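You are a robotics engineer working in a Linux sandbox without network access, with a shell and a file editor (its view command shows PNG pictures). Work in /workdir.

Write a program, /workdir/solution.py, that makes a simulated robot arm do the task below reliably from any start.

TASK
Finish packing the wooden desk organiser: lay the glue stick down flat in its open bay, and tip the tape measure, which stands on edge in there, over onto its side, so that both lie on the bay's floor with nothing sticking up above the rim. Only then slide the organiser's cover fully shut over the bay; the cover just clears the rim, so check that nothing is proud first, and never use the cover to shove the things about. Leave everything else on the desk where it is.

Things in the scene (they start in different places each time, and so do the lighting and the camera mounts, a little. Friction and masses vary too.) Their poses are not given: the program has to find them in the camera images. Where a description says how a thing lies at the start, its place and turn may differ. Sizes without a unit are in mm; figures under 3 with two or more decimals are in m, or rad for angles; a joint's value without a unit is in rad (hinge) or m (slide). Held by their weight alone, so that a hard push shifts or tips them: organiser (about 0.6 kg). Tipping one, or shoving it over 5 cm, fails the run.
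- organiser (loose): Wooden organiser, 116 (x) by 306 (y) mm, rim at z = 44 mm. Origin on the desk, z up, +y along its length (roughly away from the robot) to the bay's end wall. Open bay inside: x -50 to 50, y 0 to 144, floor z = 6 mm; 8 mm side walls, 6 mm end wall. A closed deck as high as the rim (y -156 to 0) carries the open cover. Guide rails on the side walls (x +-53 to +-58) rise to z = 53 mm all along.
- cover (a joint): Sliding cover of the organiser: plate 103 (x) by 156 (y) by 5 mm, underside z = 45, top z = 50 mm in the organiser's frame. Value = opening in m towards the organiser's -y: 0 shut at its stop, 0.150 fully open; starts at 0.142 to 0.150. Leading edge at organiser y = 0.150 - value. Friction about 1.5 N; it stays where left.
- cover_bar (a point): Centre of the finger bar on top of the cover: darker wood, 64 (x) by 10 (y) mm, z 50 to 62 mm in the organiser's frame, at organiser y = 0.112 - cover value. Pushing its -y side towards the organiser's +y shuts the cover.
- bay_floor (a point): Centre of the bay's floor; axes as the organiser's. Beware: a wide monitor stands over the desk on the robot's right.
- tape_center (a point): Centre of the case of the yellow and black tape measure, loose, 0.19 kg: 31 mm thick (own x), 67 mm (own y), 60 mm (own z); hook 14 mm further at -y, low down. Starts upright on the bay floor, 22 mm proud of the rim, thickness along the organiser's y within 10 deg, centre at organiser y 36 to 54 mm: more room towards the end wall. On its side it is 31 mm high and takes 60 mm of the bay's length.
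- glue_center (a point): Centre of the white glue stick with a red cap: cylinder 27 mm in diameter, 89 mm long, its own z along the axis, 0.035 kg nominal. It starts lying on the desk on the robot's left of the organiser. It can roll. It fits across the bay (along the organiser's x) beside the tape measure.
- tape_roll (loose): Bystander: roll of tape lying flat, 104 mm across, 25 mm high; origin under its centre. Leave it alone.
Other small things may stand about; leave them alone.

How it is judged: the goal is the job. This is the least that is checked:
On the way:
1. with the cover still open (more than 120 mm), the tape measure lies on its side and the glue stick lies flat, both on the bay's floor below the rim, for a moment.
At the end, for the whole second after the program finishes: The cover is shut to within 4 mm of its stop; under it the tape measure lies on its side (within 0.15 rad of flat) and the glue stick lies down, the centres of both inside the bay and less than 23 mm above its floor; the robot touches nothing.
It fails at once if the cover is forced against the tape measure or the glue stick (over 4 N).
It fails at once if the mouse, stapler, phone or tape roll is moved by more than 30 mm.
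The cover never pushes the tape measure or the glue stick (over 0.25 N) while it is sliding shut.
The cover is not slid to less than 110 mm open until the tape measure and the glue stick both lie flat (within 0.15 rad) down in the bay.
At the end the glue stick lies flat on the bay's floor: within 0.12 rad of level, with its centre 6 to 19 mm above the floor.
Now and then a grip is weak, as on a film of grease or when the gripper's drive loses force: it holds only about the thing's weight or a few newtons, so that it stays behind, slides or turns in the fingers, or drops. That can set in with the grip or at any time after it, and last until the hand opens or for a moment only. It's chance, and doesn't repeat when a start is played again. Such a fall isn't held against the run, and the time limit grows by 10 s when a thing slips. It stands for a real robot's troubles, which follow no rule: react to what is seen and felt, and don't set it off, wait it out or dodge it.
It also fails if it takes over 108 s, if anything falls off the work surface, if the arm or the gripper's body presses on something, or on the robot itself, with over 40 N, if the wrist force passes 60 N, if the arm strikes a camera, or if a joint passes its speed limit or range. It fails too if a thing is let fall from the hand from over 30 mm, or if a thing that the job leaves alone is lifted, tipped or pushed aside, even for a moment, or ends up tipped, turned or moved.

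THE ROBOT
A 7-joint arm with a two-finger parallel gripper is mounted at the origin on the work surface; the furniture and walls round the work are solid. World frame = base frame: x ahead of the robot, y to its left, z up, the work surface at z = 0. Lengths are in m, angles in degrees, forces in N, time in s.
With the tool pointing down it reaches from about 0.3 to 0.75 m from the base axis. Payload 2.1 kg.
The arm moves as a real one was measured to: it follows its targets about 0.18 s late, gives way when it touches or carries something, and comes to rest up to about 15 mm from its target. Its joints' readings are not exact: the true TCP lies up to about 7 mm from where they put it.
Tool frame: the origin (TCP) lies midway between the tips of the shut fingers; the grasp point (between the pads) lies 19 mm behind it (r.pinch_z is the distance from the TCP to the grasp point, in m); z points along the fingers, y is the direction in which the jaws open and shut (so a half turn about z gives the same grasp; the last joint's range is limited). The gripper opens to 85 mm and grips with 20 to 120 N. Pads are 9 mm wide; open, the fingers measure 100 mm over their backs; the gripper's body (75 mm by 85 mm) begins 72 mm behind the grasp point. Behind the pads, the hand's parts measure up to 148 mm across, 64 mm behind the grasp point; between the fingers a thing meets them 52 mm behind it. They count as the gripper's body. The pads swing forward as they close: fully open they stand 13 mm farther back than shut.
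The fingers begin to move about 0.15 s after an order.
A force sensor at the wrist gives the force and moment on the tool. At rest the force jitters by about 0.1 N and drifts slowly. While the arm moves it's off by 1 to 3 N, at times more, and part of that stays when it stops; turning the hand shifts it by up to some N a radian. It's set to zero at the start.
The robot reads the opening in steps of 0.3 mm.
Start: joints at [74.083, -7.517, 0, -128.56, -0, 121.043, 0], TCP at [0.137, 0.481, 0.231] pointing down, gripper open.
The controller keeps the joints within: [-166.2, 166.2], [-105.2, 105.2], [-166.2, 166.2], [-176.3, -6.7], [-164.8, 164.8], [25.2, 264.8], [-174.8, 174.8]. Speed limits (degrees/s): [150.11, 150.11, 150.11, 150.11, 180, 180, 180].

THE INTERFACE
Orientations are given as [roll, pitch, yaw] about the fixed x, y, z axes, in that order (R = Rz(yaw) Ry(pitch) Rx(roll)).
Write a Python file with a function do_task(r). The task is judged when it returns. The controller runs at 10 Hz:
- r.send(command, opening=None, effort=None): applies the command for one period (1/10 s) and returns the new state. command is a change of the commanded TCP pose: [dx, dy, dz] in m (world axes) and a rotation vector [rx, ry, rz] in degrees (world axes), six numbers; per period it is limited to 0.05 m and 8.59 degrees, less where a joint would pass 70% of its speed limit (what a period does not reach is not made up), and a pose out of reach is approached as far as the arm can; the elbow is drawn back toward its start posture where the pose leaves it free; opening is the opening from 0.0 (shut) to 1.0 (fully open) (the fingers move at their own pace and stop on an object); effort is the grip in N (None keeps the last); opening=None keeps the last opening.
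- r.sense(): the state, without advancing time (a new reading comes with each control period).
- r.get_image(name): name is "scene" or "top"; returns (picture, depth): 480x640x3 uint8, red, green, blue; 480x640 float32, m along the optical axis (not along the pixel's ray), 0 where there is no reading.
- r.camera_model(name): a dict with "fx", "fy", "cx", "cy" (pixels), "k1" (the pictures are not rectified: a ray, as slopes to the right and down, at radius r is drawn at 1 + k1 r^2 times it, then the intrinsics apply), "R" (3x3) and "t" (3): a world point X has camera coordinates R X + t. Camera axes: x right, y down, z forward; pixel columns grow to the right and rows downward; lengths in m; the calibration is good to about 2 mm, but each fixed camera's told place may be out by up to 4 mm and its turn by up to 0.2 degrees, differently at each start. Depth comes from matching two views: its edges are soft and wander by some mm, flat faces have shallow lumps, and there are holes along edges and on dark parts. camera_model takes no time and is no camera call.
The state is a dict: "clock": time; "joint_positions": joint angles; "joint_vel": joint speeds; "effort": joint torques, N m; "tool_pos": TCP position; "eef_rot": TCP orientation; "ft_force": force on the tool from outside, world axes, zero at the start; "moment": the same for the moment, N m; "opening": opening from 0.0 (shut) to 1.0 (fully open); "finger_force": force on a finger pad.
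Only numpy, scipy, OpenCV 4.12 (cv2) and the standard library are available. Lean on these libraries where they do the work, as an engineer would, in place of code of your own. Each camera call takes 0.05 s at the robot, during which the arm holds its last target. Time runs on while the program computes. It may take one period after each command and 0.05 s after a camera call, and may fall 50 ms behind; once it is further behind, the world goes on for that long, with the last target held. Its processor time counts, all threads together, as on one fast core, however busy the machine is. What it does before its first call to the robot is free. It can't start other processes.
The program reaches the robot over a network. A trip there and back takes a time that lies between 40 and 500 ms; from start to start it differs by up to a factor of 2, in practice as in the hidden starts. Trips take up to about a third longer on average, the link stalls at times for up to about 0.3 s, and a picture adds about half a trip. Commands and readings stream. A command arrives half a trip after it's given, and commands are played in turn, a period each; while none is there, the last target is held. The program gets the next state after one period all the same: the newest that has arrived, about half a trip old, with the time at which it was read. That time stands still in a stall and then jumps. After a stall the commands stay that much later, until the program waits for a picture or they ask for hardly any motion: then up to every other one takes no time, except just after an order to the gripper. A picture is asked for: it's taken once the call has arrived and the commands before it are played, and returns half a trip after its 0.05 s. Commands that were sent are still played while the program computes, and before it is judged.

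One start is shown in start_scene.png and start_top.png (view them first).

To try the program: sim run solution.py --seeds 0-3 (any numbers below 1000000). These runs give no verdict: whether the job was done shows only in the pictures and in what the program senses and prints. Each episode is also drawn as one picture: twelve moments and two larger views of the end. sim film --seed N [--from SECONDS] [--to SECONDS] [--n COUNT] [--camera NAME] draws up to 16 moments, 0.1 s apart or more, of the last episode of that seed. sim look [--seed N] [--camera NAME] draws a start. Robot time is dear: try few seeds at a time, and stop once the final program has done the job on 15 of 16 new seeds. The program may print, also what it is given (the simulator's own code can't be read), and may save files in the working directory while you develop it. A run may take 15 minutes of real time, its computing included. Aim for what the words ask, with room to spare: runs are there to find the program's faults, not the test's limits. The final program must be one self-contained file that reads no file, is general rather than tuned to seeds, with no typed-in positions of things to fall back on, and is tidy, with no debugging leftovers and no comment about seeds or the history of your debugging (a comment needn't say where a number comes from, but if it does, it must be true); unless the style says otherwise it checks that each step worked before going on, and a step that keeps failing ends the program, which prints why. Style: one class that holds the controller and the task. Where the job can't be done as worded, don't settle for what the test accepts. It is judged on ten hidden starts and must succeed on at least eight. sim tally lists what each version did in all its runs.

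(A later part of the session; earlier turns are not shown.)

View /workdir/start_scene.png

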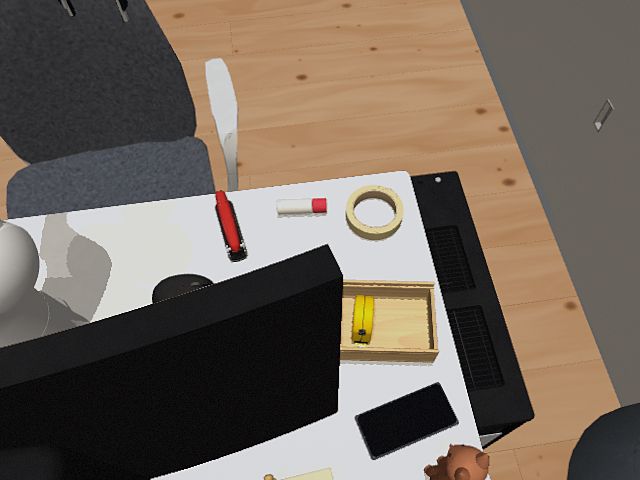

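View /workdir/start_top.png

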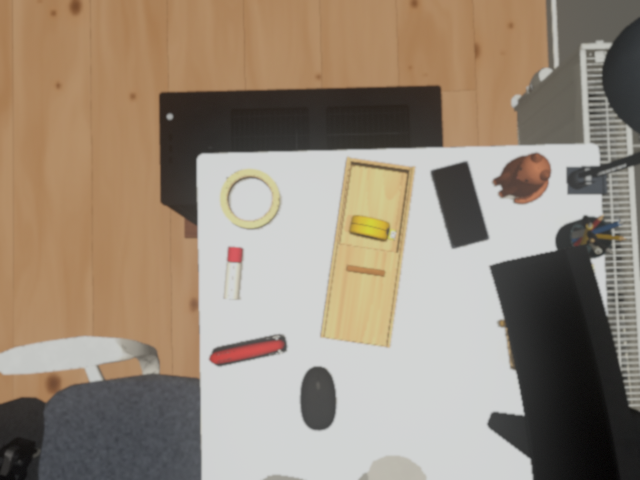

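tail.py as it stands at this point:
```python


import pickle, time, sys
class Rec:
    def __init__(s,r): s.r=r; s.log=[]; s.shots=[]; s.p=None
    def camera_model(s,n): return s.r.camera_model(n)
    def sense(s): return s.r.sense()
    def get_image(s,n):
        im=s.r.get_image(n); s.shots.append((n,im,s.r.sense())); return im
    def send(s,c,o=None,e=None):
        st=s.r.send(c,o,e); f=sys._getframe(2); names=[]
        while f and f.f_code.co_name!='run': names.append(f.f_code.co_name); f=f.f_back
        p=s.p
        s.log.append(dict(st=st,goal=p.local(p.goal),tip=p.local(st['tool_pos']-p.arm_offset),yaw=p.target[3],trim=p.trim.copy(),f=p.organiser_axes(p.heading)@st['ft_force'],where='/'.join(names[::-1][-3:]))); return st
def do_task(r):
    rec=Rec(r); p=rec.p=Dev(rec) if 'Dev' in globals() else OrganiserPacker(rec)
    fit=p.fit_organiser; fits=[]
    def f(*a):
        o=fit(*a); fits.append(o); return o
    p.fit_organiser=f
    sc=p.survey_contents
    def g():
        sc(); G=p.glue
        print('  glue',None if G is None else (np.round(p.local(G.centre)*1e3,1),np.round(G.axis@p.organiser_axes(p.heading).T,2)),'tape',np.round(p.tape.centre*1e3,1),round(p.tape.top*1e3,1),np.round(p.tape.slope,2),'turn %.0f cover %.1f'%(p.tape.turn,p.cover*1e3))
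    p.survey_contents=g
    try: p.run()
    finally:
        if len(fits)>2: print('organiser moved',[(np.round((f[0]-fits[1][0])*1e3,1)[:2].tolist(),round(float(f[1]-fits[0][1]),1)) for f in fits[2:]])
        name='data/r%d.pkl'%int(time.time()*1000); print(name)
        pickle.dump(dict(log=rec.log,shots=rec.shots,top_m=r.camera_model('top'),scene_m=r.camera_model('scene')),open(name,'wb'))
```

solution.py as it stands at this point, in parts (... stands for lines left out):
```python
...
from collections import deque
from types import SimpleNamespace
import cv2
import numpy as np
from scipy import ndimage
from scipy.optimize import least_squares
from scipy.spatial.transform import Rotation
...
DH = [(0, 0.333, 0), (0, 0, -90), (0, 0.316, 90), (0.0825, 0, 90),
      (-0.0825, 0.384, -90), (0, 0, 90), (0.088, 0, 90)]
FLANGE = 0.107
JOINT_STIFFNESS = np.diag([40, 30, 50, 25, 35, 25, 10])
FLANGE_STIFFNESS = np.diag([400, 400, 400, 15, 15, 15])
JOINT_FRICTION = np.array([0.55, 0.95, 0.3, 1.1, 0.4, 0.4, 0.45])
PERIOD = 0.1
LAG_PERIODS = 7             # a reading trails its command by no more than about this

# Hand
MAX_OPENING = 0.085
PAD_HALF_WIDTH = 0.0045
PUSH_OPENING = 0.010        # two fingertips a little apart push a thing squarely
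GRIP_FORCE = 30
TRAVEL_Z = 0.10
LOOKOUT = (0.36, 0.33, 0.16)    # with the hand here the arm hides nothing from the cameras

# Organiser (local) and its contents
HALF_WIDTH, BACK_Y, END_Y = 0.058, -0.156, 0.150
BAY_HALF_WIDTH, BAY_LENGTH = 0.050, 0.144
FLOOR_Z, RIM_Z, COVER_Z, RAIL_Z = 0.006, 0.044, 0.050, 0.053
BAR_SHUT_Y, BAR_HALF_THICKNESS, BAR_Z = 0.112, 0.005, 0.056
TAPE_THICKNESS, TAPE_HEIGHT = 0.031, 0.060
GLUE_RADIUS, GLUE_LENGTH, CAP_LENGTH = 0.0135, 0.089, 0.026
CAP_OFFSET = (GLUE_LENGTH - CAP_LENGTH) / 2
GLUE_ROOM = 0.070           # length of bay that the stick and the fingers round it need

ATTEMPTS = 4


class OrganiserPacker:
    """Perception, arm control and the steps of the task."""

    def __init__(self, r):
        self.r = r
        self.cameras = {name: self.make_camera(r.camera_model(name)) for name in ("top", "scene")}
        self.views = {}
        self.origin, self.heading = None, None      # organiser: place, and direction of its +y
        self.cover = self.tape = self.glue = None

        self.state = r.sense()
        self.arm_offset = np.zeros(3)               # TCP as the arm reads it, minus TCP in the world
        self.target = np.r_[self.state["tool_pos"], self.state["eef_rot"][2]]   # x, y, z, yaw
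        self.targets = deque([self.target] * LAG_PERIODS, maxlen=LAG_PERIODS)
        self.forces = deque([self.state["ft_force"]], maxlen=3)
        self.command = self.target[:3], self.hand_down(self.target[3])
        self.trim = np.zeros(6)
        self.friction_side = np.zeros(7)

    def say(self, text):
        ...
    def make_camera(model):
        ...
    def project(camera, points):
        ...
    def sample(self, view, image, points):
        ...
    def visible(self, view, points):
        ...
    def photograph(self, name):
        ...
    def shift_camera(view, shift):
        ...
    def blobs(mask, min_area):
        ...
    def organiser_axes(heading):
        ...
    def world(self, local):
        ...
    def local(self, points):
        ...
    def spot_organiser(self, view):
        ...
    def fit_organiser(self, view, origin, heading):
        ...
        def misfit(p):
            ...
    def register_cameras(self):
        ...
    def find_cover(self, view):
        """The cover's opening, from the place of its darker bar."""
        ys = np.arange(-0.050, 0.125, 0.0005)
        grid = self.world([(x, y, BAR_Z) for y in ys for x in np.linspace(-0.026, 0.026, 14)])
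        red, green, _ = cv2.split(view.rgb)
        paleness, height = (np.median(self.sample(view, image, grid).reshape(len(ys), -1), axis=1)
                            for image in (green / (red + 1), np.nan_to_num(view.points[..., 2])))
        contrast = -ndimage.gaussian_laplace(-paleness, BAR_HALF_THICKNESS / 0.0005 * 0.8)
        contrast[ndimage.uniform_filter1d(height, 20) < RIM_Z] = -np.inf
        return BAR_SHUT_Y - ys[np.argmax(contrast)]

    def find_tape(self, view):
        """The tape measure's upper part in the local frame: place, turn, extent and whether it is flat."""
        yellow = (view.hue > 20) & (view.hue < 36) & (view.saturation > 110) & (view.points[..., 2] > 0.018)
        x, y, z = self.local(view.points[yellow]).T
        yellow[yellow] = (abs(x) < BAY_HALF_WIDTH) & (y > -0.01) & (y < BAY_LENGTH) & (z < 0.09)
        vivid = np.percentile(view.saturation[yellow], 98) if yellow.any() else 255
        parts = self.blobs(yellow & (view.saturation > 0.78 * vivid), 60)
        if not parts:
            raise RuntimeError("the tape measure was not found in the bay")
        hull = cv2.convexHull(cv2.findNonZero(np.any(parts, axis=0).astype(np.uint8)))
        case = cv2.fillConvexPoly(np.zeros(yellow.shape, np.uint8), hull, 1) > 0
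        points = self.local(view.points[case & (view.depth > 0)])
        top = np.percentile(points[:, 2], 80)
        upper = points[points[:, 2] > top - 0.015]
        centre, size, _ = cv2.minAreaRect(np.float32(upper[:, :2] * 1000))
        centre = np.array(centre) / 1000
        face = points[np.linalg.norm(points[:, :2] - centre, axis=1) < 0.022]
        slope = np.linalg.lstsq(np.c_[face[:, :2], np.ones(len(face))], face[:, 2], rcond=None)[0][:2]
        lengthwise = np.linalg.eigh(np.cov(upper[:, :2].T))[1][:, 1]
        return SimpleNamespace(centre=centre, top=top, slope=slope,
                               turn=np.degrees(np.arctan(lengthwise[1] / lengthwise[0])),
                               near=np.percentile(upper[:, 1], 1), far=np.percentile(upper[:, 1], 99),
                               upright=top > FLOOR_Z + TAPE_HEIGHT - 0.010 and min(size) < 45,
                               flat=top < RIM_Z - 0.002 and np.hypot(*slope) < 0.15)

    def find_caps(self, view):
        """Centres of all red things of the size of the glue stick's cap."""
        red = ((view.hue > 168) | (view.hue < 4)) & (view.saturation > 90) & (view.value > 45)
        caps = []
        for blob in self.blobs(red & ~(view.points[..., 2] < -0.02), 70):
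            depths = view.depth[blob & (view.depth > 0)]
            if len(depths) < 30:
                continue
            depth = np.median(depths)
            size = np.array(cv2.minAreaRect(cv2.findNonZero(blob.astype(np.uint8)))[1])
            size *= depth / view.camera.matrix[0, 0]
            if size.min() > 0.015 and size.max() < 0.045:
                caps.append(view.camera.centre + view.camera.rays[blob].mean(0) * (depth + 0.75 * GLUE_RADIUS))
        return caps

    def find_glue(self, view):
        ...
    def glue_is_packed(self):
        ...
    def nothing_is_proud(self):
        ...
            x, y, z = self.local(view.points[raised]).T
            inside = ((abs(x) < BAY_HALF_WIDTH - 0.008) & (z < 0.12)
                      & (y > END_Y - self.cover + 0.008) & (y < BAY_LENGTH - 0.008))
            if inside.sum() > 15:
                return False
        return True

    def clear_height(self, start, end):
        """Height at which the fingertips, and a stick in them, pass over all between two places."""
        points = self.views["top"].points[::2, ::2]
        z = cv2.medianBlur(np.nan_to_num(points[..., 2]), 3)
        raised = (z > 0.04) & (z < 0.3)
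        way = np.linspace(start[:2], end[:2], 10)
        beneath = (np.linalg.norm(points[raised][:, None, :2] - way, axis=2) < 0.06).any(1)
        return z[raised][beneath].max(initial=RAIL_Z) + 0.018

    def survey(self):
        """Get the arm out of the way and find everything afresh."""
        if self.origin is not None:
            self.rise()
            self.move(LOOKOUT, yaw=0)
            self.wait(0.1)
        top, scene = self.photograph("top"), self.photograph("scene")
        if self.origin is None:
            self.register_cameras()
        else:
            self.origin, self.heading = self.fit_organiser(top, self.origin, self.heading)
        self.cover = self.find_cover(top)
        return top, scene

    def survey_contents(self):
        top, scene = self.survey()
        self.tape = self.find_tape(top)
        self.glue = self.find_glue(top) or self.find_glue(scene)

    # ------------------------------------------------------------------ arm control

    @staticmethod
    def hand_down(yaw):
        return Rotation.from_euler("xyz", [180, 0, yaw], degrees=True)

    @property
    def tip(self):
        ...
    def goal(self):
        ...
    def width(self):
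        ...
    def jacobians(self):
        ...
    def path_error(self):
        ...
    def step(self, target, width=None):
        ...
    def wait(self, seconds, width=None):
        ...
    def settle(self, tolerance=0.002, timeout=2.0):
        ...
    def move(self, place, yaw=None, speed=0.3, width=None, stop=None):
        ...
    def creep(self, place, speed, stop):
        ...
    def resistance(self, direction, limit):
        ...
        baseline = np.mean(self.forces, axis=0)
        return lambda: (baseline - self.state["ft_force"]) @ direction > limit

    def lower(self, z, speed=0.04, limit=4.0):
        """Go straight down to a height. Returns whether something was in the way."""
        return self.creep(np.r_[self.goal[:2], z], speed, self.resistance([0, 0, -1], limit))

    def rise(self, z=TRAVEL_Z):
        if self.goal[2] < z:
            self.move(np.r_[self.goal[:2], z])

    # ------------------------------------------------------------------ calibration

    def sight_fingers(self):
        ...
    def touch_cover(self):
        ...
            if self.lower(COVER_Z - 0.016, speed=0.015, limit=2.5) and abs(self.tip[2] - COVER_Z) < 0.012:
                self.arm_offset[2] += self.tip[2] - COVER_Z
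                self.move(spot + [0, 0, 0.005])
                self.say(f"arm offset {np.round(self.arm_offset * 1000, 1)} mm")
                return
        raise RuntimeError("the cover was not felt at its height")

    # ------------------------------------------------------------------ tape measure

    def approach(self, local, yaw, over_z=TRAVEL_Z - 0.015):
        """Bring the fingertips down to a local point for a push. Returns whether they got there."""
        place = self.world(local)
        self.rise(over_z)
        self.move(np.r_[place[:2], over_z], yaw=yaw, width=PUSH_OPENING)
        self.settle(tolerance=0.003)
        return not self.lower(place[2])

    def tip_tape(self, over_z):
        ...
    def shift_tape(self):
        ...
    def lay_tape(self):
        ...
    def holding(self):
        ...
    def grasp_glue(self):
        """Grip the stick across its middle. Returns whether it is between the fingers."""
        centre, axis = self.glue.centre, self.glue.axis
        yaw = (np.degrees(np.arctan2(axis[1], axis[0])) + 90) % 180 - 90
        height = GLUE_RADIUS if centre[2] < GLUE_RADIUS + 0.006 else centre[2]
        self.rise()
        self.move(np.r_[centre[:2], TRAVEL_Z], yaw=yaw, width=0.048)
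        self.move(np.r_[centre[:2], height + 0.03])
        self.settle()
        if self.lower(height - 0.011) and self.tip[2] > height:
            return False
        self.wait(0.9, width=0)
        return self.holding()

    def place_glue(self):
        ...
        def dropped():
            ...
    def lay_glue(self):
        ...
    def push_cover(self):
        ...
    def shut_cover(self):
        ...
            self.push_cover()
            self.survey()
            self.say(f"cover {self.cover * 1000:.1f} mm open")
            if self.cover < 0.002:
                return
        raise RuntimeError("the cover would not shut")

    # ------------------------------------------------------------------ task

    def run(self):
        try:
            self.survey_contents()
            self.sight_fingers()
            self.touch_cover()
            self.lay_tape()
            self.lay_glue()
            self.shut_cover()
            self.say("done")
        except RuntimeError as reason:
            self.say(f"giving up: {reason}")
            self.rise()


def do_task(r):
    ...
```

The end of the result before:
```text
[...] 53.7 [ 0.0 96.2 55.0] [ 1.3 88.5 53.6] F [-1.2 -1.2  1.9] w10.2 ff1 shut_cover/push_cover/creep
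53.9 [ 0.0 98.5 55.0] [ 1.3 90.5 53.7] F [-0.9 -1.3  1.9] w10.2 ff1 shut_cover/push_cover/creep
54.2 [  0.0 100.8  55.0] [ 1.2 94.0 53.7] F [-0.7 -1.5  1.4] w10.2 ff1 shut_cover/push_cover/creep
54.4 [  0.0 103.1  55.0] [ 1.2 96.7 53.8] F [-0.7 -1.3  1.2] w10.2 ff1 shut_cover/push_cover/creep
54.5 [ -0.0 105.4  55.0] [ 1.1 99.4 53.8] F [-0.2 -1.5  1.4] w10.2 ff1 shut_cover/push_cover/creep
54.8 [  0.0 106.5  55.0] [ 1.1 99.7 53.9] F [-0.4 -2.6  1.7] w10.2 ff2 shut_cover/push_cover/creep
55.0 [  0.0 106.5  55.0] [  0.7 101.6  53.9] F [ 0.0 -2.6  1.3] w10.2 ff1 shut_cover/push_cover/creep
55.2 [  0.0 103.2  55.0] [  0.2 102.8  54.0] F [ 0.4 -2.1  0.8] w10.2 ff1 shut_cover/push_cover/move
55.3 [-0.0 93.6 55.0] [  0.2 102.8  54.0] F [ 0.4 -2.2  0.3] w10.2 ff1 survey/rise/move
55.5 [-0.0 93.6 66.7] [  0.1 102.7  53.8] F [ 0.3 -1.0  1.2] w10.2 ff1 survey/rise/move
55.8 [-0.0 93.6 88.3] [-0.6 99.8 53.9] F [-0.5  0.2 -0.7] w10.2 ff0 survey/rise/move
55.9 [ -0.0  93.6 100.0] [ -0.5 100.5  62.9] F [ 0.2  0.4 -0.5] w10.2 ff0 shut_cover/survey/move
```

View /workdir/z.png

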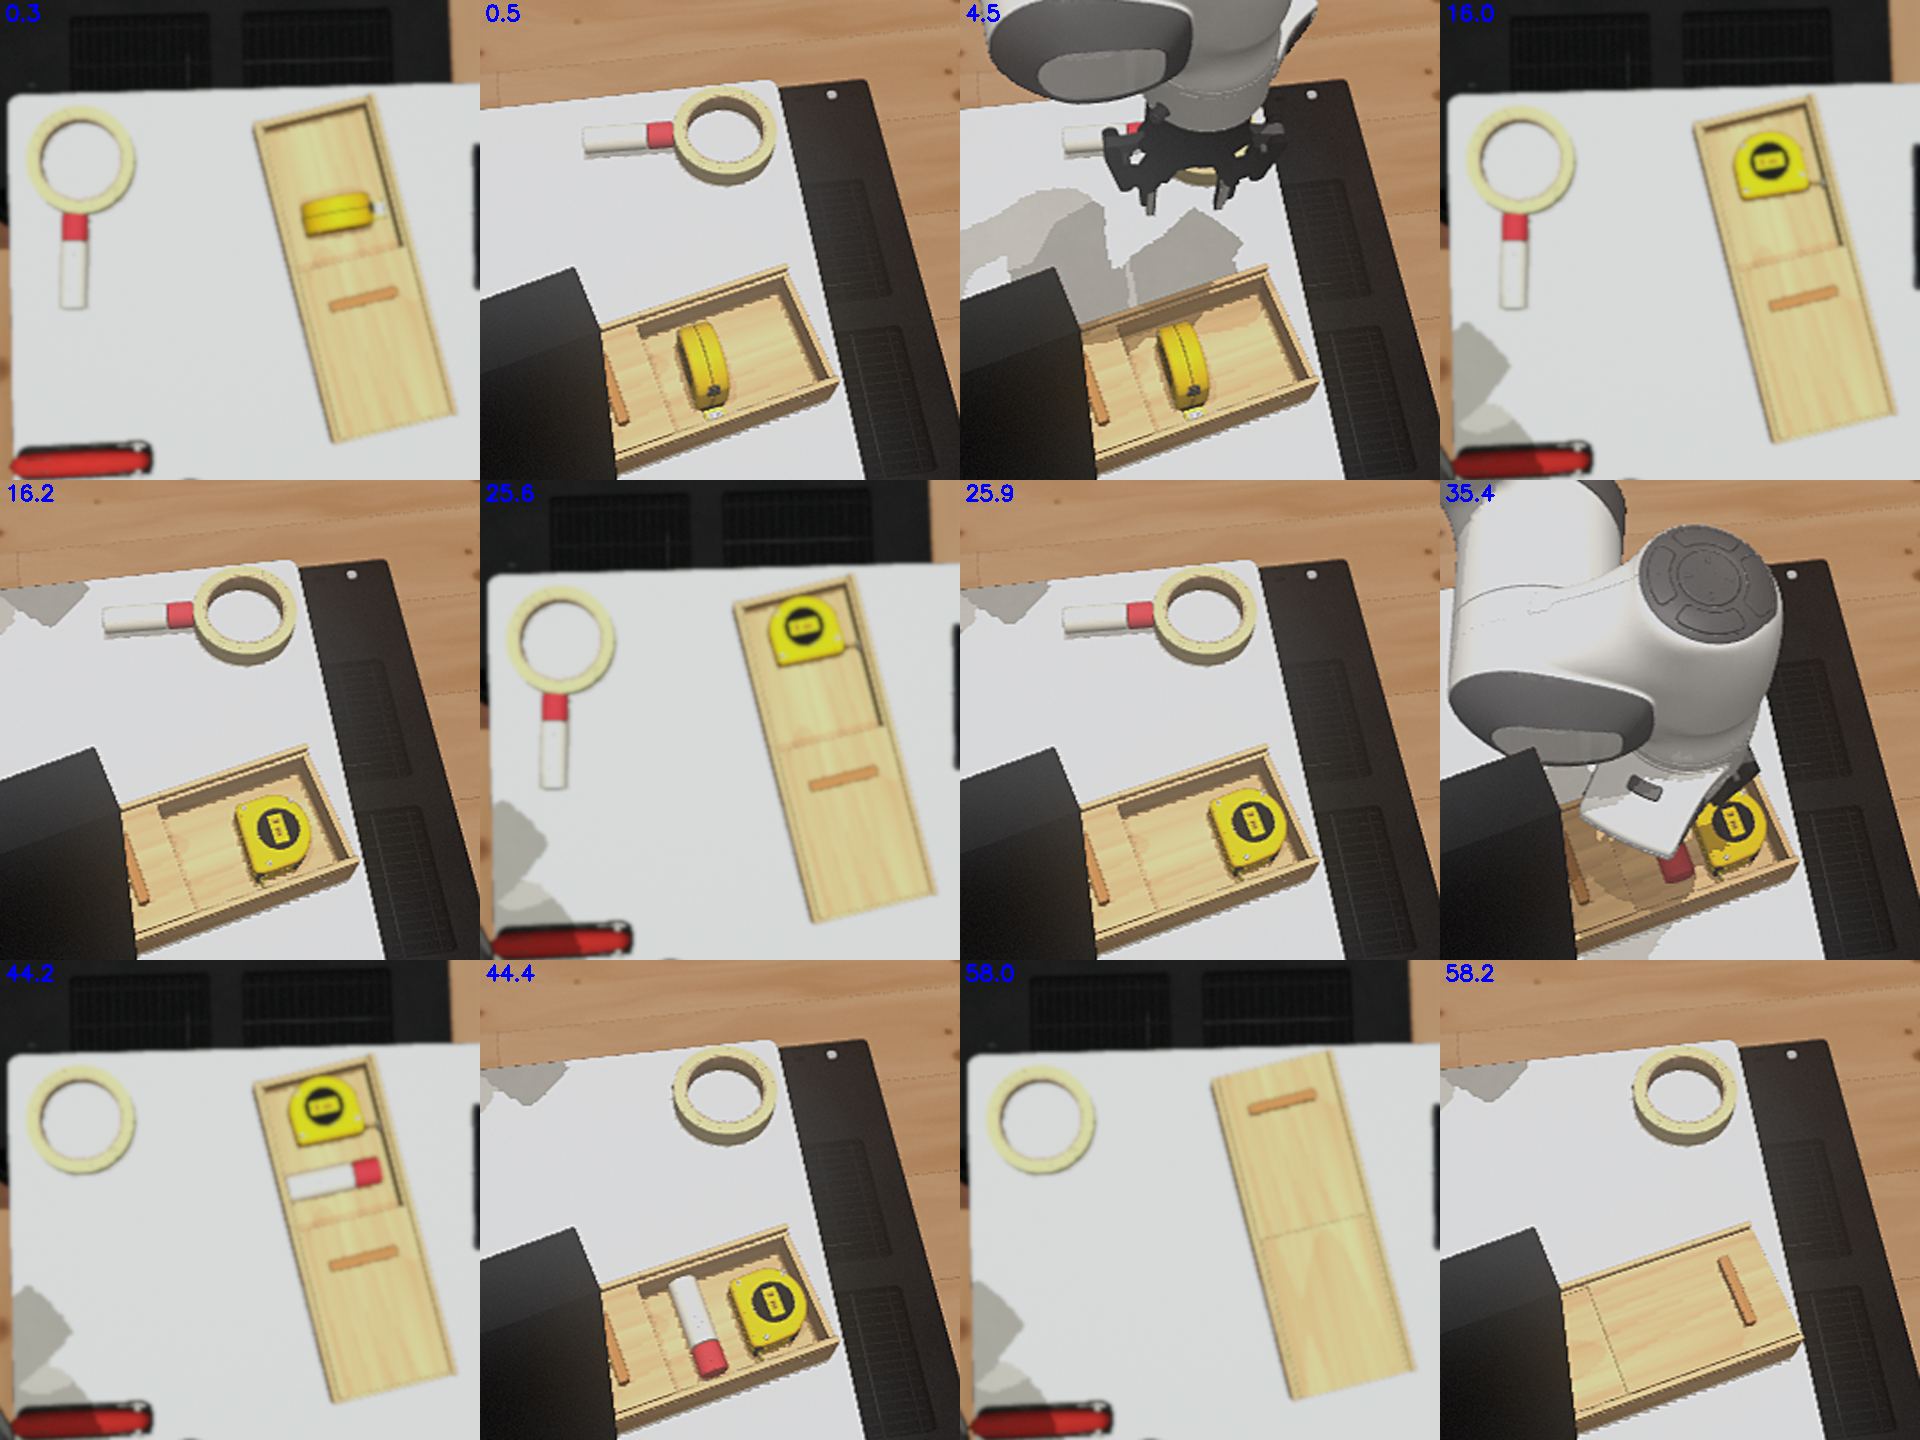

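```bash
cd /workdir; python3 - <<'E'
s=open('solution.py').read()
def rep(a,b):
    global s
    assert s.count(a)==1,a
    s=s.replace(a,b)
def between(a,b,new):
    global s
    i=s.index(a); j=s.index(b,i); s=s[:i]+new+s[j:]
rep('''PAD_HALF_WIDTH = 0.0045
''','''PAD_HALF_WIDTH = 0.0045
FINGER_RADIUS = 0.006       # from the seen surface of a finger to its middle
''')
rep('''TRAVEL_Z = 0.10
''','''GRIP_DEPTH = 0.010          # how far the fingertips reach below the glue stick's axis
TRAVEL_Z = 0.09
''')
rep("self.cover = self.tape = self.glue = None","self.cover = self.tape = self.glue = None\n        self.slot = None                            # local y at which the glue stick is to lie")
between("        face = points[np.linalg.norm","    def find_caps",'''        lengthwise = np.linalg.eigh(np.cov(upper[:, :2].T))[1][:, 1]
        return SimpleNamespace(centre=np.array(centre) / 1000, top=top, near=np.percentile(upper[:, 1], 1),
                               turn=np.degrees(np.arctan(lengthwise[1] / lengthwise[0])),
                               upright=top > FLOOR_Z + TAPE_HEIGHT - 0.007 and min(size) < 45,
                               flat=top < FLOOR_Z + TAPE_THICKNESS + 0.005)

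''')
rep("        centre = np.array(centre) / 1000\n","")
rep("place, turn, extent and whether it is flat","place, turn, height and how it stands")
rep("contrast = -ndimage.gaussian_laplace(-paleness,","contrast = ndimage.gaussian_laplace(paleness,")
between("    def clear_height","    def survey(self)",'''    def obstacles(self):
        """Points of the things on the desk, from the top camera, with smoothed heights."""
        points = self.views["top"].points
        z = cv2.medianBlur(np.nan_to_num(points[..., 2]), 5)
        raised = (z > 0.008) & (z < 0.15) & np.isfinite(points[..., 0])
        return np.c_[points[raised][:, :2], z[raised]]

    def clear_height(self, start, end):
        """Height at which the fingertips, and a stick in them, pass over all between two places."""
        points = self.obstacles()
        points = points[points[:, 2] > RAIL_Z][::3]
        way = np.linspace(start[:2], end[:2], 10)
        beneath = (np.linalg.norm(points[:, None, :2] - way, axis=2) < 0.06).any(1)
        return points[beneath, 2].max(initial=RAIL_Z) + 0.022

''')
between("    def survey(self)","    # ------------------------------------------------------------------ arm control",'''    def survey(self):
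        """Get the arm out of the way, take both pictures and find the organiser and its cover."""
        if self.origin is None:
            self.photograph("top")
            self.photograph("scene")
            self.register_cameras()
        else:
            self.travel(LOOKOUT, yaw=0, z=LOOKOUT[2])
            self.photograph("scene")
            self.origin, self.heading = self.fit_organiser(self.photograph("top"), self.origin, self.heading)
        self.cover = self.find_cover(self.views["top"])

    def survey_contents(self):
        self.survey()
        self.tape = self.find_tape(self.views["top"])
        self.glue = self.find_glue(self.views["top"]) or self.find_glue(self.views["scene"])

''')
between("    def rise(self","    # ------------------------------------------------------------------ tape measure",'''    def rise(self, z, stop=None):
        return self.goal[2] < z and self.move(np.r_[self.goal[:2], z], stop=stop)

    def travel(self, place, yaw, width=None, z=0.0):
        """Go up, and over everything on the way, to hover above a place."""
        clear = self.clear_height(self.goal, place)
        self.rise(clear)
        self.move(np.r_[place[:2], max(clear, z)], yaw=yaw, width=width)

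    def approach(self, local, yaw):
        """Bring the fingertips down to a local point for a push. Returns whether they got there."""
        place = self.world(local)
        self.travel(place, yaw, PUSH_OPENING)
        self.settle(tolerance=0.003)
        return not self.lower(place[2])

    def back_off(self):
        """Take the fingers off what they have pushed towards the end wall."""
        self.move(self.tip - 0.008 * self.organiser_axes(self.heading)[1])

    # ------------------------------------------------------------------ calibration

    def sight_fingers(self):
        """Find the arm's horizontal offset by showing the open fingers to the scene camera."""
        self.travel(self.world([-0.10, 0.09, 0]), yaw=90, width=0.05, z=0.11)
        for _ in range(ATTEMPTS):
            self.settle(tolerance=0.008)
            view = self.photograph("scene")
            self.wait(0.1)
            hand = Rotation.from_euler("xyz", self.state["eef_rot"], degrees=True).as_matrix()
            points = (view.points[view.points[..., 2] > self.tip[2]] - self.tip) @ hand
            points = points[(abs(points[:, 0]) < 0.035) & (abs(points[:, 1]) < 0.06)
                            & (points[:, 2] < -0.018) & (points[:, 2] > -0.040)]
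            fingers = [points[side * points[:, 1] > 0] for side in (-1, 1)]
            if min(map(len, fingers)) > 15:
                middle = np.mean([np.median(finger, axis=0) for finger in fingers], axis=0)
                away = (self.tip - view.camera.centre)[:2]
                self.arm_offset[:2] -= hand[:2, :2] @ middle[:2] + FINGER_RADIUS * away / np.linalg.norm(away)
                return
        raise RuntimeError("the fingers were not seen")

    def touch_cover(self):
        """Find the arm's vertical offset by touching the cover between its bar and its leading edge."""
        spot = self.world([0, END_Y - self.cover - 0.015, COVER_Z])
        self.travel(spot, self.heading, PUSH_OPENING)
        for _ in range(ATTEMPTS):
            self.move(spot + [0, 0, 0.018])
            self.settle(tolerance=0.003)
            if self.lower(COVER_Z - 0.016, speed=0.015, limit=2.5) and abs(self.tip[2] - COVER_Z) < 0.012:
                self.arm_offset[2] += self.tip[2] - COVER_Z
                self.move(spot + [0, 0, 0.005])
                return
        raise RuntimeError("the cover was not felt at its height")

''')
between("    def approach(self, local, yaw, over_z","    # ------------------------------------------------------------------ task",'''    def tip_tape(self):
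        """Push high on the face and upwards, as that point goes when the case rolls over its far edge."""
        turn = np.radians(self.tape.turn)
        forward, up = np.array([-np.sin(turn), np.cos(turn), 0]), np.array([0, 0, 1])
        contact = np.r_[self.tape.centre, COVER_Z + 0.004] - (TAPE_THICKNESS / 2 + PAD_HALF_WIDTH) * forward
        start, yaw = contact - 0.008 * forward, self.heading + self.tape.turn
        if self.goal[2] < self.tape.top:    # still low, from touching the cover
            self.move(self.world(start), yaw=yaw, speed=0.04)
        elif not self.approach(start, yaw):
            return
        self.settle()
        blocked = self.resistance(forward @ self.organiser_axes(self.heading), 6)
        self.move(self.world(contact - 0.003 * forward))
        self.creep(self.world(contact + 0.035 * forward + 0.015 * up), 0.025, blocked)

    def drag_tape(self):
        """Press on a tape measure that leans on the end wall and draw it back until it drops flat."""
        if not self.approach(np.r_[self.tape.centre, FLOOR_Z + TAPE_THICKNESS], self.heading):
            forward = self.organiser_axes(self.heading)[1]
            end = np.r_[(self.tip - 0.035 * forward)[:2], FLOOR_Z + TAPE_THICKNESS - 0.004]
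            self.creep(end, 0.025, self.resistance([0, 0, -1], 12))

    def shift_tape(self):
        """Slide the lying tape measure towards the end wall, to make room for the glue stick."""
        start = max(self.tape.near - 0.018, (END_Y - self.cover + self.tape.near) / 2)
        x, z = self.tape.centre[0], FLOOR_Z + TAPE_THICKNESS / 2
        if self.approach([x, start, z], self.heading):
            end = BAY_LENGTH - TAPE_HEIGHT - PAD_HALF_WIDTH - 0.004
            self.creep(self.world([x, end, z]), 0.03, self.resistance(self.organiser_axes(self.heading)[1], 4))
            self.back_off()

    def lay_tape(self):
        """Get the tape measure onto its side, with room for the glue stick beside it."""
        for attempts_left in range(ATTEMPTS, -1, -1):
            room = self.tape.near - (END_Y - self.cover)
            if self.tape.flat and room > GLUE_ROOM:
                self.slot = self.tape.near - room / 2
                self.say(f"the tape measure lies flat, with {room * 1000:.0f} mm free beside it")
                return
            if not attempts_left:
                raise RuntimeError("the tape measure would not lie flat with room beside it")
            if self.tape.flat:
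                self.shift_tape()
            elif self.tape.upright:
                self.tip_tape()
            else:
                self.drag_tape()
            self.survey_contents()

    # ------------------------------------------------------------------ glue stick

    def dropped(self):
        return abs(self.width - 2 * GLUE_RADIUS) > 0.008

    def plan_grasp(self):
        """Point on the stick's axis and jaw width that leave the fingers most room, the middle for choice."""
        centre, axis = self.glue.centre.copy(), self.glue.axis.copy()
        if centre[2] < GLUE_RADIUS + 0.006:     # it lies on the desk
            centre[2], axis[2] = GLUE_RADIUS, 0
        heading = np.arctan2(axis[1], axis[0])
        frame = Rotation.from_euler("z", heading).as_matrix()
        points = self.obstacles()
        points = points[np.linalg.norm(points[:, :2] - centre[:2], axis=1) < 0.1]

        def crowding(grasp):
            shift, width = grasp
            along, across, above = ((points - centre - shift * axis) @ frame).T
            beyond = abs(across) - width / 2
            at_fingers = (abs(along) < 0.010) & (beyond > 0) & (beyond < 0.013) & (above > -0.003)
            at_links = (abs(along) < 0.020) & (beyond < 0.030) & (above > 0.034)
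            return (at_fingers | at_links).sum() // 5

        grasps = [(shift, width) for shift in (0, -0.01, 0.01, -0.02, -0.03) for width in (0.048, 0.036)]
        shift, width = min(grasps, key=crowding)
        return centre + shift * axis, (np.degrees(heading) + 90) % 180 - 90, width

    def grasp_glue(self):
        """Grip the stick from above. Returns whether it is between the fingers."""
        point, yaw, width = self.plan_grasp()
        self.travel(point, yaw, width, z=point[2] + 0.03)
        self.settle(tolerance=0.003)
        if self.lower(point[2] - GRIP_DEPTH - 0.001) and self.tip[2] > point[2]:
            return False
        self.wait(0.8, width=0)
        return not self.dropped()

    def sight_cap(self, z, flip):
        """Hold the stick over the bay, cap towards the scene camera. Returns the cap's place from the tip."""
        view = self.views["scene"]
        ys = np.arange(self.slot, BAY_LENGTH, 0.005)
        in_sight = self.visible(view, self.world([(CAP_OFFSET, y - 0.025, z) for y in ys]))
        place = self.world([0, ys[np.argmax(in_sight)], z])
        to_camera = view.camera.centre - place
        yaw = np.degrees(np.arctan2(to_camera[1], to_camera[0])) + flip
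        if self.rise(z, stop=self.dropped) or self.move(place, yaw=yaw, stop=self.dropped):
            return None
        self.settle(tolerance=0.006)
        view = self.photograph("scene")
        self.wait(0.1)
        caps = [cap - self.tip for cap in self.find_caps(view)]
        return next((cap for cap in caps if np.linalg.norm(cap) < GLUE_LENGTH - CAP_LENGTH / 2), None)

    def feel_down(self, place, speed, limit):
        """Lower the stick until it presses with a force, or is gone from the fingers."""
        felt = self.resistance([0, 0, -1], limit)
        self.creep(place, speed, lambda: felt() or self.dropped())

    def level_and_release(self, floor_z, sideways=np.zeros(2)):
        """A stick that is tilted in the fingers touches down early; pressing on turns it level."""
        if self.tip[2] > floor_z + GLUE_RADIUS - 0.003:
            self.feel_down(np.r_[self.goal[:2] + sideways, floor_z - 0.002], 0.025, 10)
        self.wait(0.6, width=2 * GLUE_RADIUS + 0.008)

    def place_glue(self, free_spot):
        """Set the held stick down across the bay or, if it sits too badly in the fingers, on the desk."""
        ahead = self.hand_down(self.target[3]).apply([1, 0, 0])
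        flip = 0 if ahead @ self.glue.axis > 0 else 180
        z = self.clear_height(self.goal, self.world([0, self.slot, 0])) + abs(self.glue.axis[2]) * GLUE_LENGTH / 2
        tilt = 90
        for _ in range(2):
            cap = self.sight_cap(z, flip)
            if self.dropped():
                return
            if cap is None:
                continue
            # Across the jaws the stick is centred, so what the cap is off that way is the arm's error.
            along, across, _ = self.hand_down(self.target[3] - flip).inv().apply(cap)
            error = self.hand_down(self.target[3] - flip).apply([0, across, 0])
            above = cap[2] - GRIP_DEPTH + 0.003
            tilt = np.degrees(np.arctan2(above, along))
            if abs(tilt) > MAX_TILT:
                break
            place = self.world([CAP_OFFSET - np.hypot(along, above), self.slot, z]) - error
            self.move(place, yaw=self.heading - 90 + flip)
            self.settle(tolerance=0.0015)
            self.feel_down(np.r_[place[:2], FLOOR_Z - 0.002], 0.03, 3)
            if self.dropped():
                return
            if self.tip[2] < FLOOR_Z + TAPE_THICKNESS - 0.002:    # lower than the rim or the tape measure allow
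                self.level_and_release(FLOOR_Z)
                return
        self.return_glue(free_spot, flip, tilt)

    def return_glue(self, spot, flip, tilt):
        """Lay the stick where it first lay, drawing it away from its lower end as it comes down."""
        self.say("the glue stick sits badly in the fingers: putting it back to grip it again")
        z = self.clear_height(self.goal, spot.centre) + GLUE_LENGTH / 2
        yaw = (np.degrees(np.arctan2(spot.axis[1], spot.axis[0])) + 90) % 180 - 90
        self.rise(z)
        self.move(np.r_[spot.centre[:2], z], yaw=yaw)
        self.settle(tolerance=0.004)
        self.feel_down(np.r_[self.goal[:2], -0.008], 0.04, 3)
        upper_end = np.sign(np.sin(np.radians(2 * tilt))) * self.hand_down(yaw - flip).apply([1, 0, 0])
        self.level_and_release(0, sideways=0.8 * self.tip[2] * upper_end[:2])

    def watch_glue(self):
        """Look again until a stick that may be rolling has come to rest."""
        for _ in range(2 * ATTEMPTS):
            before = self.glue
            self.glue = self.find_glue(self.photograph("top")) or self.find_glue(self.photograph("scene"))
            if before and self.glue and np.linalg.norm(self.glue.cap - before.cap) < 0.002:
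                return
            self.wait(0.3)

    def lay_glue(self):
        first_seen = self.glue
        for _ in range(ATTEMPTS + 1):
            if self.glue is None:
                raise RuntimeError("the glue stick was not found")
            if self.grasp_glue():
                self.place_glue(first_seen)
            self.survey_contents()
            if not self.glue_is_packed():
                self.watch_glue()
            if self.glue_is_packed():
                self.say("the glue stick lies in the bay")
                return
            self.say("the glue stick is not in place")
        raise RuntimeError("the glue stick could not be laid flat in the bay")

    # ------------------------------------------------------------------ cover

    def push_cover(self, overtravel):
        """Push the bar to its stop: briskly at first, gently at the end."""
        forward = self.organiser_axes(self.heading)[1]
        shut = BAR_SHUT_Y - BAR_HALF_THICKNESS - PAD_HALF_WIDTH
        z = COVER_Z + 0.005
        if not self.approach([0, shut - self.cover - 0.012, z], self.heading):
            return
        self.settle()
        jammed = self.resistance(forward, 4.5)
        if self.cover < 0.015 or not self.creep(self.world([0, shut - 0.012, z]), 0.04, jammed):
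            self.creep(self.world([0, shut + overtravel, z]), 0.012, self.resistance(forward, 2.5))
        self.back_off()

    def ready_to_shut(self):
        return self.tape.flat and self.glue_is_packed() and self.nothing_is_proud()

    def shut_cover(self):
        if not self.ready_to_shut():
            self.survey_contents()
            if not self.ready_to_shut():
                raise RuntimeError("something stands proud of the rim, so the cover stays open")
        for attempt in range(ATTEMPTS):
            self.push_cover(overtravel=0.004 + 0.002 * attempt)
            self.survey()
            if self.cover < 0.002:
                self.say("the cover is shut")
                return
            self.say(f"the cover is still {self.cover * 1000:.0f} mm open")
        raise RuntimeError("the cover would not shut")

''')
rep('''            self.say("done")\n''','')
rep("            self.rise()\n\n\ndef","            self.rise(TRAVEL_Z)\n\n\ndef")
rep("GLUE_ROOM = 0.070           # length of bay that the stick and the fingers round it need\n","GLUE_ROOM = 0.066           # length of bay that the stick and the fingers round it need\nMAX_TILT = 35               # of the stick in the fingers, for it to be pressed level in the bay\n")
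open('solution.py','w').write(s)
t=open('tail.py').read()
t=t.replace("np.round(p.tape.slope,2),","'near %.0f'%(p.tape.near*1e3),")
t=t.replace("    try: p.run()","""    sg=p.sight_cap
    def h(*a):
        c=sg(*a); print('  cap',None if c is None else np.round(p.hand_down(p.target[3]).inv().apply(c)*1e3,1),'offset',np.round(p.arm_offset*1e3,1),'t %.1f'%p.state['clock']); return c
    p.sight_cap=h
    try: p.run()""")
t=t.replace("        name=","        print('cover %.1f'%(p.cover*1e3),'weak',[round(l['st']['clock'],1) for l in rec.log if 'sight_cap' in l['where'] or 'feel_down' in l['where'] if l['st']['finger_force']<15][:12])\n        name=")
t=t.replace("import pickle, time, sys","import pickle, time, sys\nnp.set_printoptions(suppress=True)")
open('tail.py','w').write(t)
E
python3 -m pyflakes solution.py 2>&1 | head; cat solution.py tail.py > dev.py; sim run dev.py --seeds 7-10
```

```text
seed 7: ran (63.78 s, 0.36 s of it while the program computed)
  peaks (forces smoothed over 0.04 s; joint_speed as a share of its limit): {'wrist_N': 5.92, 'joint_speed': 0.38}
  printed:
      glue (array([-154. ,  -79.1,   11.6]), array([-0.59,  0.81, -0.02])) tape [-0.6 42.8] 66.1 near 28 turn 3 cover 144.5
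      glue (array([-154.6,  -78.6,   11.6]), array([-0.58,  0.81, -0.02])) tape [-1.1 91.5] 37.8 near 63 turn -9 cover 144.0
      glue (array([-154.6,  -78.5,   11.7]), array([-0.58,  0.81, -0.03])) tape [  0.4 111.3] 38.7 near 82 turn -20 cover 144.0
    [ 24.8 s] the tape measure lies flat, with 76 mm free beside it
      cap [37.5 -1.6 -8.7] offset [ 4.6 -4.3  3.1] t 38.0
      glue (array([ 1.4, 42.1, 19.5]), array([1.  , 0.01, 0.04])) tape [ -0.5 110.3] 39.2 near 80 turn -43 cover 144.0
    [ 45.7 s] the glue stick lies in the bay
    [ 61.5 s] the cover is shut
    organiser moved [([-0.0, -0.3], 0.0), ([-0.0, -0.3], -0.0), ([0.1, -0.3], -0.0), ([2.4, -0.1], 0.2)]
    cover 0.5 weak []
    data/r1799226467989.pkl
seed 8: ran (67.05 s, 0.45 s of it while the program computed)
  peaks (forces smoothed over 0.04 s; joint_speed as a share of its limit): {'wrist_N': 6.34, 'joint_speed': 0.37}
  printed:
      glue (array([-248.2,  -40.1,   12.1]), array([-0.08,  1.  ,  0.06])) tape [ 0.9 42. ] 63.3 near 27 turn 5 cover 146.5
      glue (array([-247.6,  -39.7,   12.6]), array([-0.1 ,  0.99,  0.05])) tape [ 3.8 91.2] 38.4 near 63 turn -2 cover 145.5
      glue (array([-247.4,  -39.4,   13.4]), array([-0.11,  0.99,  0.04])) tape [  2.2 111.7] 38.4 near 82 turn -15 cover 145.5
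    [ 25.7 s] the tape measure lies flat, with 77 mm free beside it
      cap [29.9  0.1 -8.2] offset [ 0.5 -0.7  3. ] t 38.9
      glue (array([ 4.8, 42.8, 17.3]), array([ 1., -0., -0.])) tape [  2.7 112.2] 38.5 near 83 turn -10 cover 145.5
    [ 49.5 s] the glue stick lies in the bay
    [ 64.8 s] the cover is shut
    organiser moved [([0.3, -0.0], -0.0), ([0.2, -0.1], 0.1), ([0.0, -0.0], -0.0), ([3.0, 0.3], -0.0)]
    cover 1.0 weak []
    data/r1799226478851.pkl
seed 9: ran (63.9 s, 0.44 s of it while the program computed)
  peaks (forces smoothed over 0.04 s; joint_speed as a share of its limit): {'wrist_N': 6.28, 'joint_speed': 0.37}
  printed:
      glue (array([-320.9,  -69.6,   11.9]), array([0.01, 1.  , 0.  ])) tape [-0.7 52.5] 66.4 near 37 turn 6 cover 149.5
      glue (array([-320.9,  -68.9,   12.7]), array([0.01, 1.  , 0.  ])) tape [ -3.9 100.5] 37.6 near 70 turn 12 cover 149.0
    [ 15.7 s] the tape measure lies flat, with 69 mm free beside it
      cap None offset [ 4.2 -4.4  3. ] t 24.2
      glue (array([-317.9,  -87.5,   12.3]), array([0.05, 1.  , 0.01])) tape [ -4.4 101. ] 38.3 near 70 turn 16 cover 149.0
    [ 25.6 s] the glue stick is not in place
      cap [32.6 -0.  -8.3] offset [ 4.2 -4.4  3. ] t 37.9
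      glue (array([ 1.5, 33.3, 18.4]), array([ 1.  , -0.  ,  0.01])) tape [ -3.8 100.4] 38.4 near 71 turn 3 cover 149.0
    [ 47.9 s] the glue stick lies in the bay
    [ 61.7 s] the cover is shut
    organiser moved [([-0.2, -0.1], -0.0), ([-0.2, -0.1], -0.1), ([-0.1, -0.1], -0.1), ([0.4, -0.1], -0.0)]
    cover 1.5 weak [23.5, 23.6, 23.7, 23.8, 23.9, 24.0, 24.1, 24.2, 24.2]
    data/r1799226509437.pkl
seed 10: ran (63.73 s, 0.37 s of it while the program computed)
  peaks (forces smoothed over 0.04 s; joint_speed as a share of its limit): {'wrist_N': 5.02, 'joint_speed': 0.38}
  printed:
      glue (array([-202.1,  -57.4,   11.9]), array([-0.21,  0.98, -0.02])) tape [-3.9 36.7] 64.8 near 24 turn 1 cover 144.5
      glue (array([-201.3,  -58.5,   13.2]), array([-0.22,  0.98, -0.04])) tape [-2.2 86.4] 36.4 near 57 turn -4 cover 144.0
      glue (array([-201.4,  -58.6,   12.5]), array([-0.21,  0.98, -0.02])) tape [ -0.7 113. ] 37.8 near 85 turn -2 cover 144.0
    [ 27.2 s] the tape measure lies flat, with 79 mm free beside it
      cap [ 31.5  -1.1 -11.9] offset [ 3.2 -4.7  3.1] t 38.7
      glue (array([ 2.6, 44.6, 17.6]), array([ 1.  , -0.02, -0.03])) tape [ -0.1 111.8] 38.1 near 83 turn -18 cover 144.0
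    [ 47.5 s] the glue stick lies in the bay
    [ 61.6 s] the cover is shut
    organiser moved [([0.4, 0.4], 0.1), ([0.5, 0.3], 0.1), ([0.4, 0.3], 0.1), ([4.0, 0.5], 0.4)]
    cover 0.5 weak [34.6, 34.7, 34.8, 34.9, 35.0, 35.1, 35.2, 35.3, 35.4, 35.5, 35.6, 35.7]
    data/r1799226464185.pkl
seed 7 drawn, picture: /workdir/pics/film_24_7.png
seed 8 drawn, picture: /workdir/pics/film_24_8.png
seed 9 drawn, picture: /workdir/pics/film_24_9.png
seed 10 drawn, picture: /workdir/pics/film_24_10.png
4 run
```

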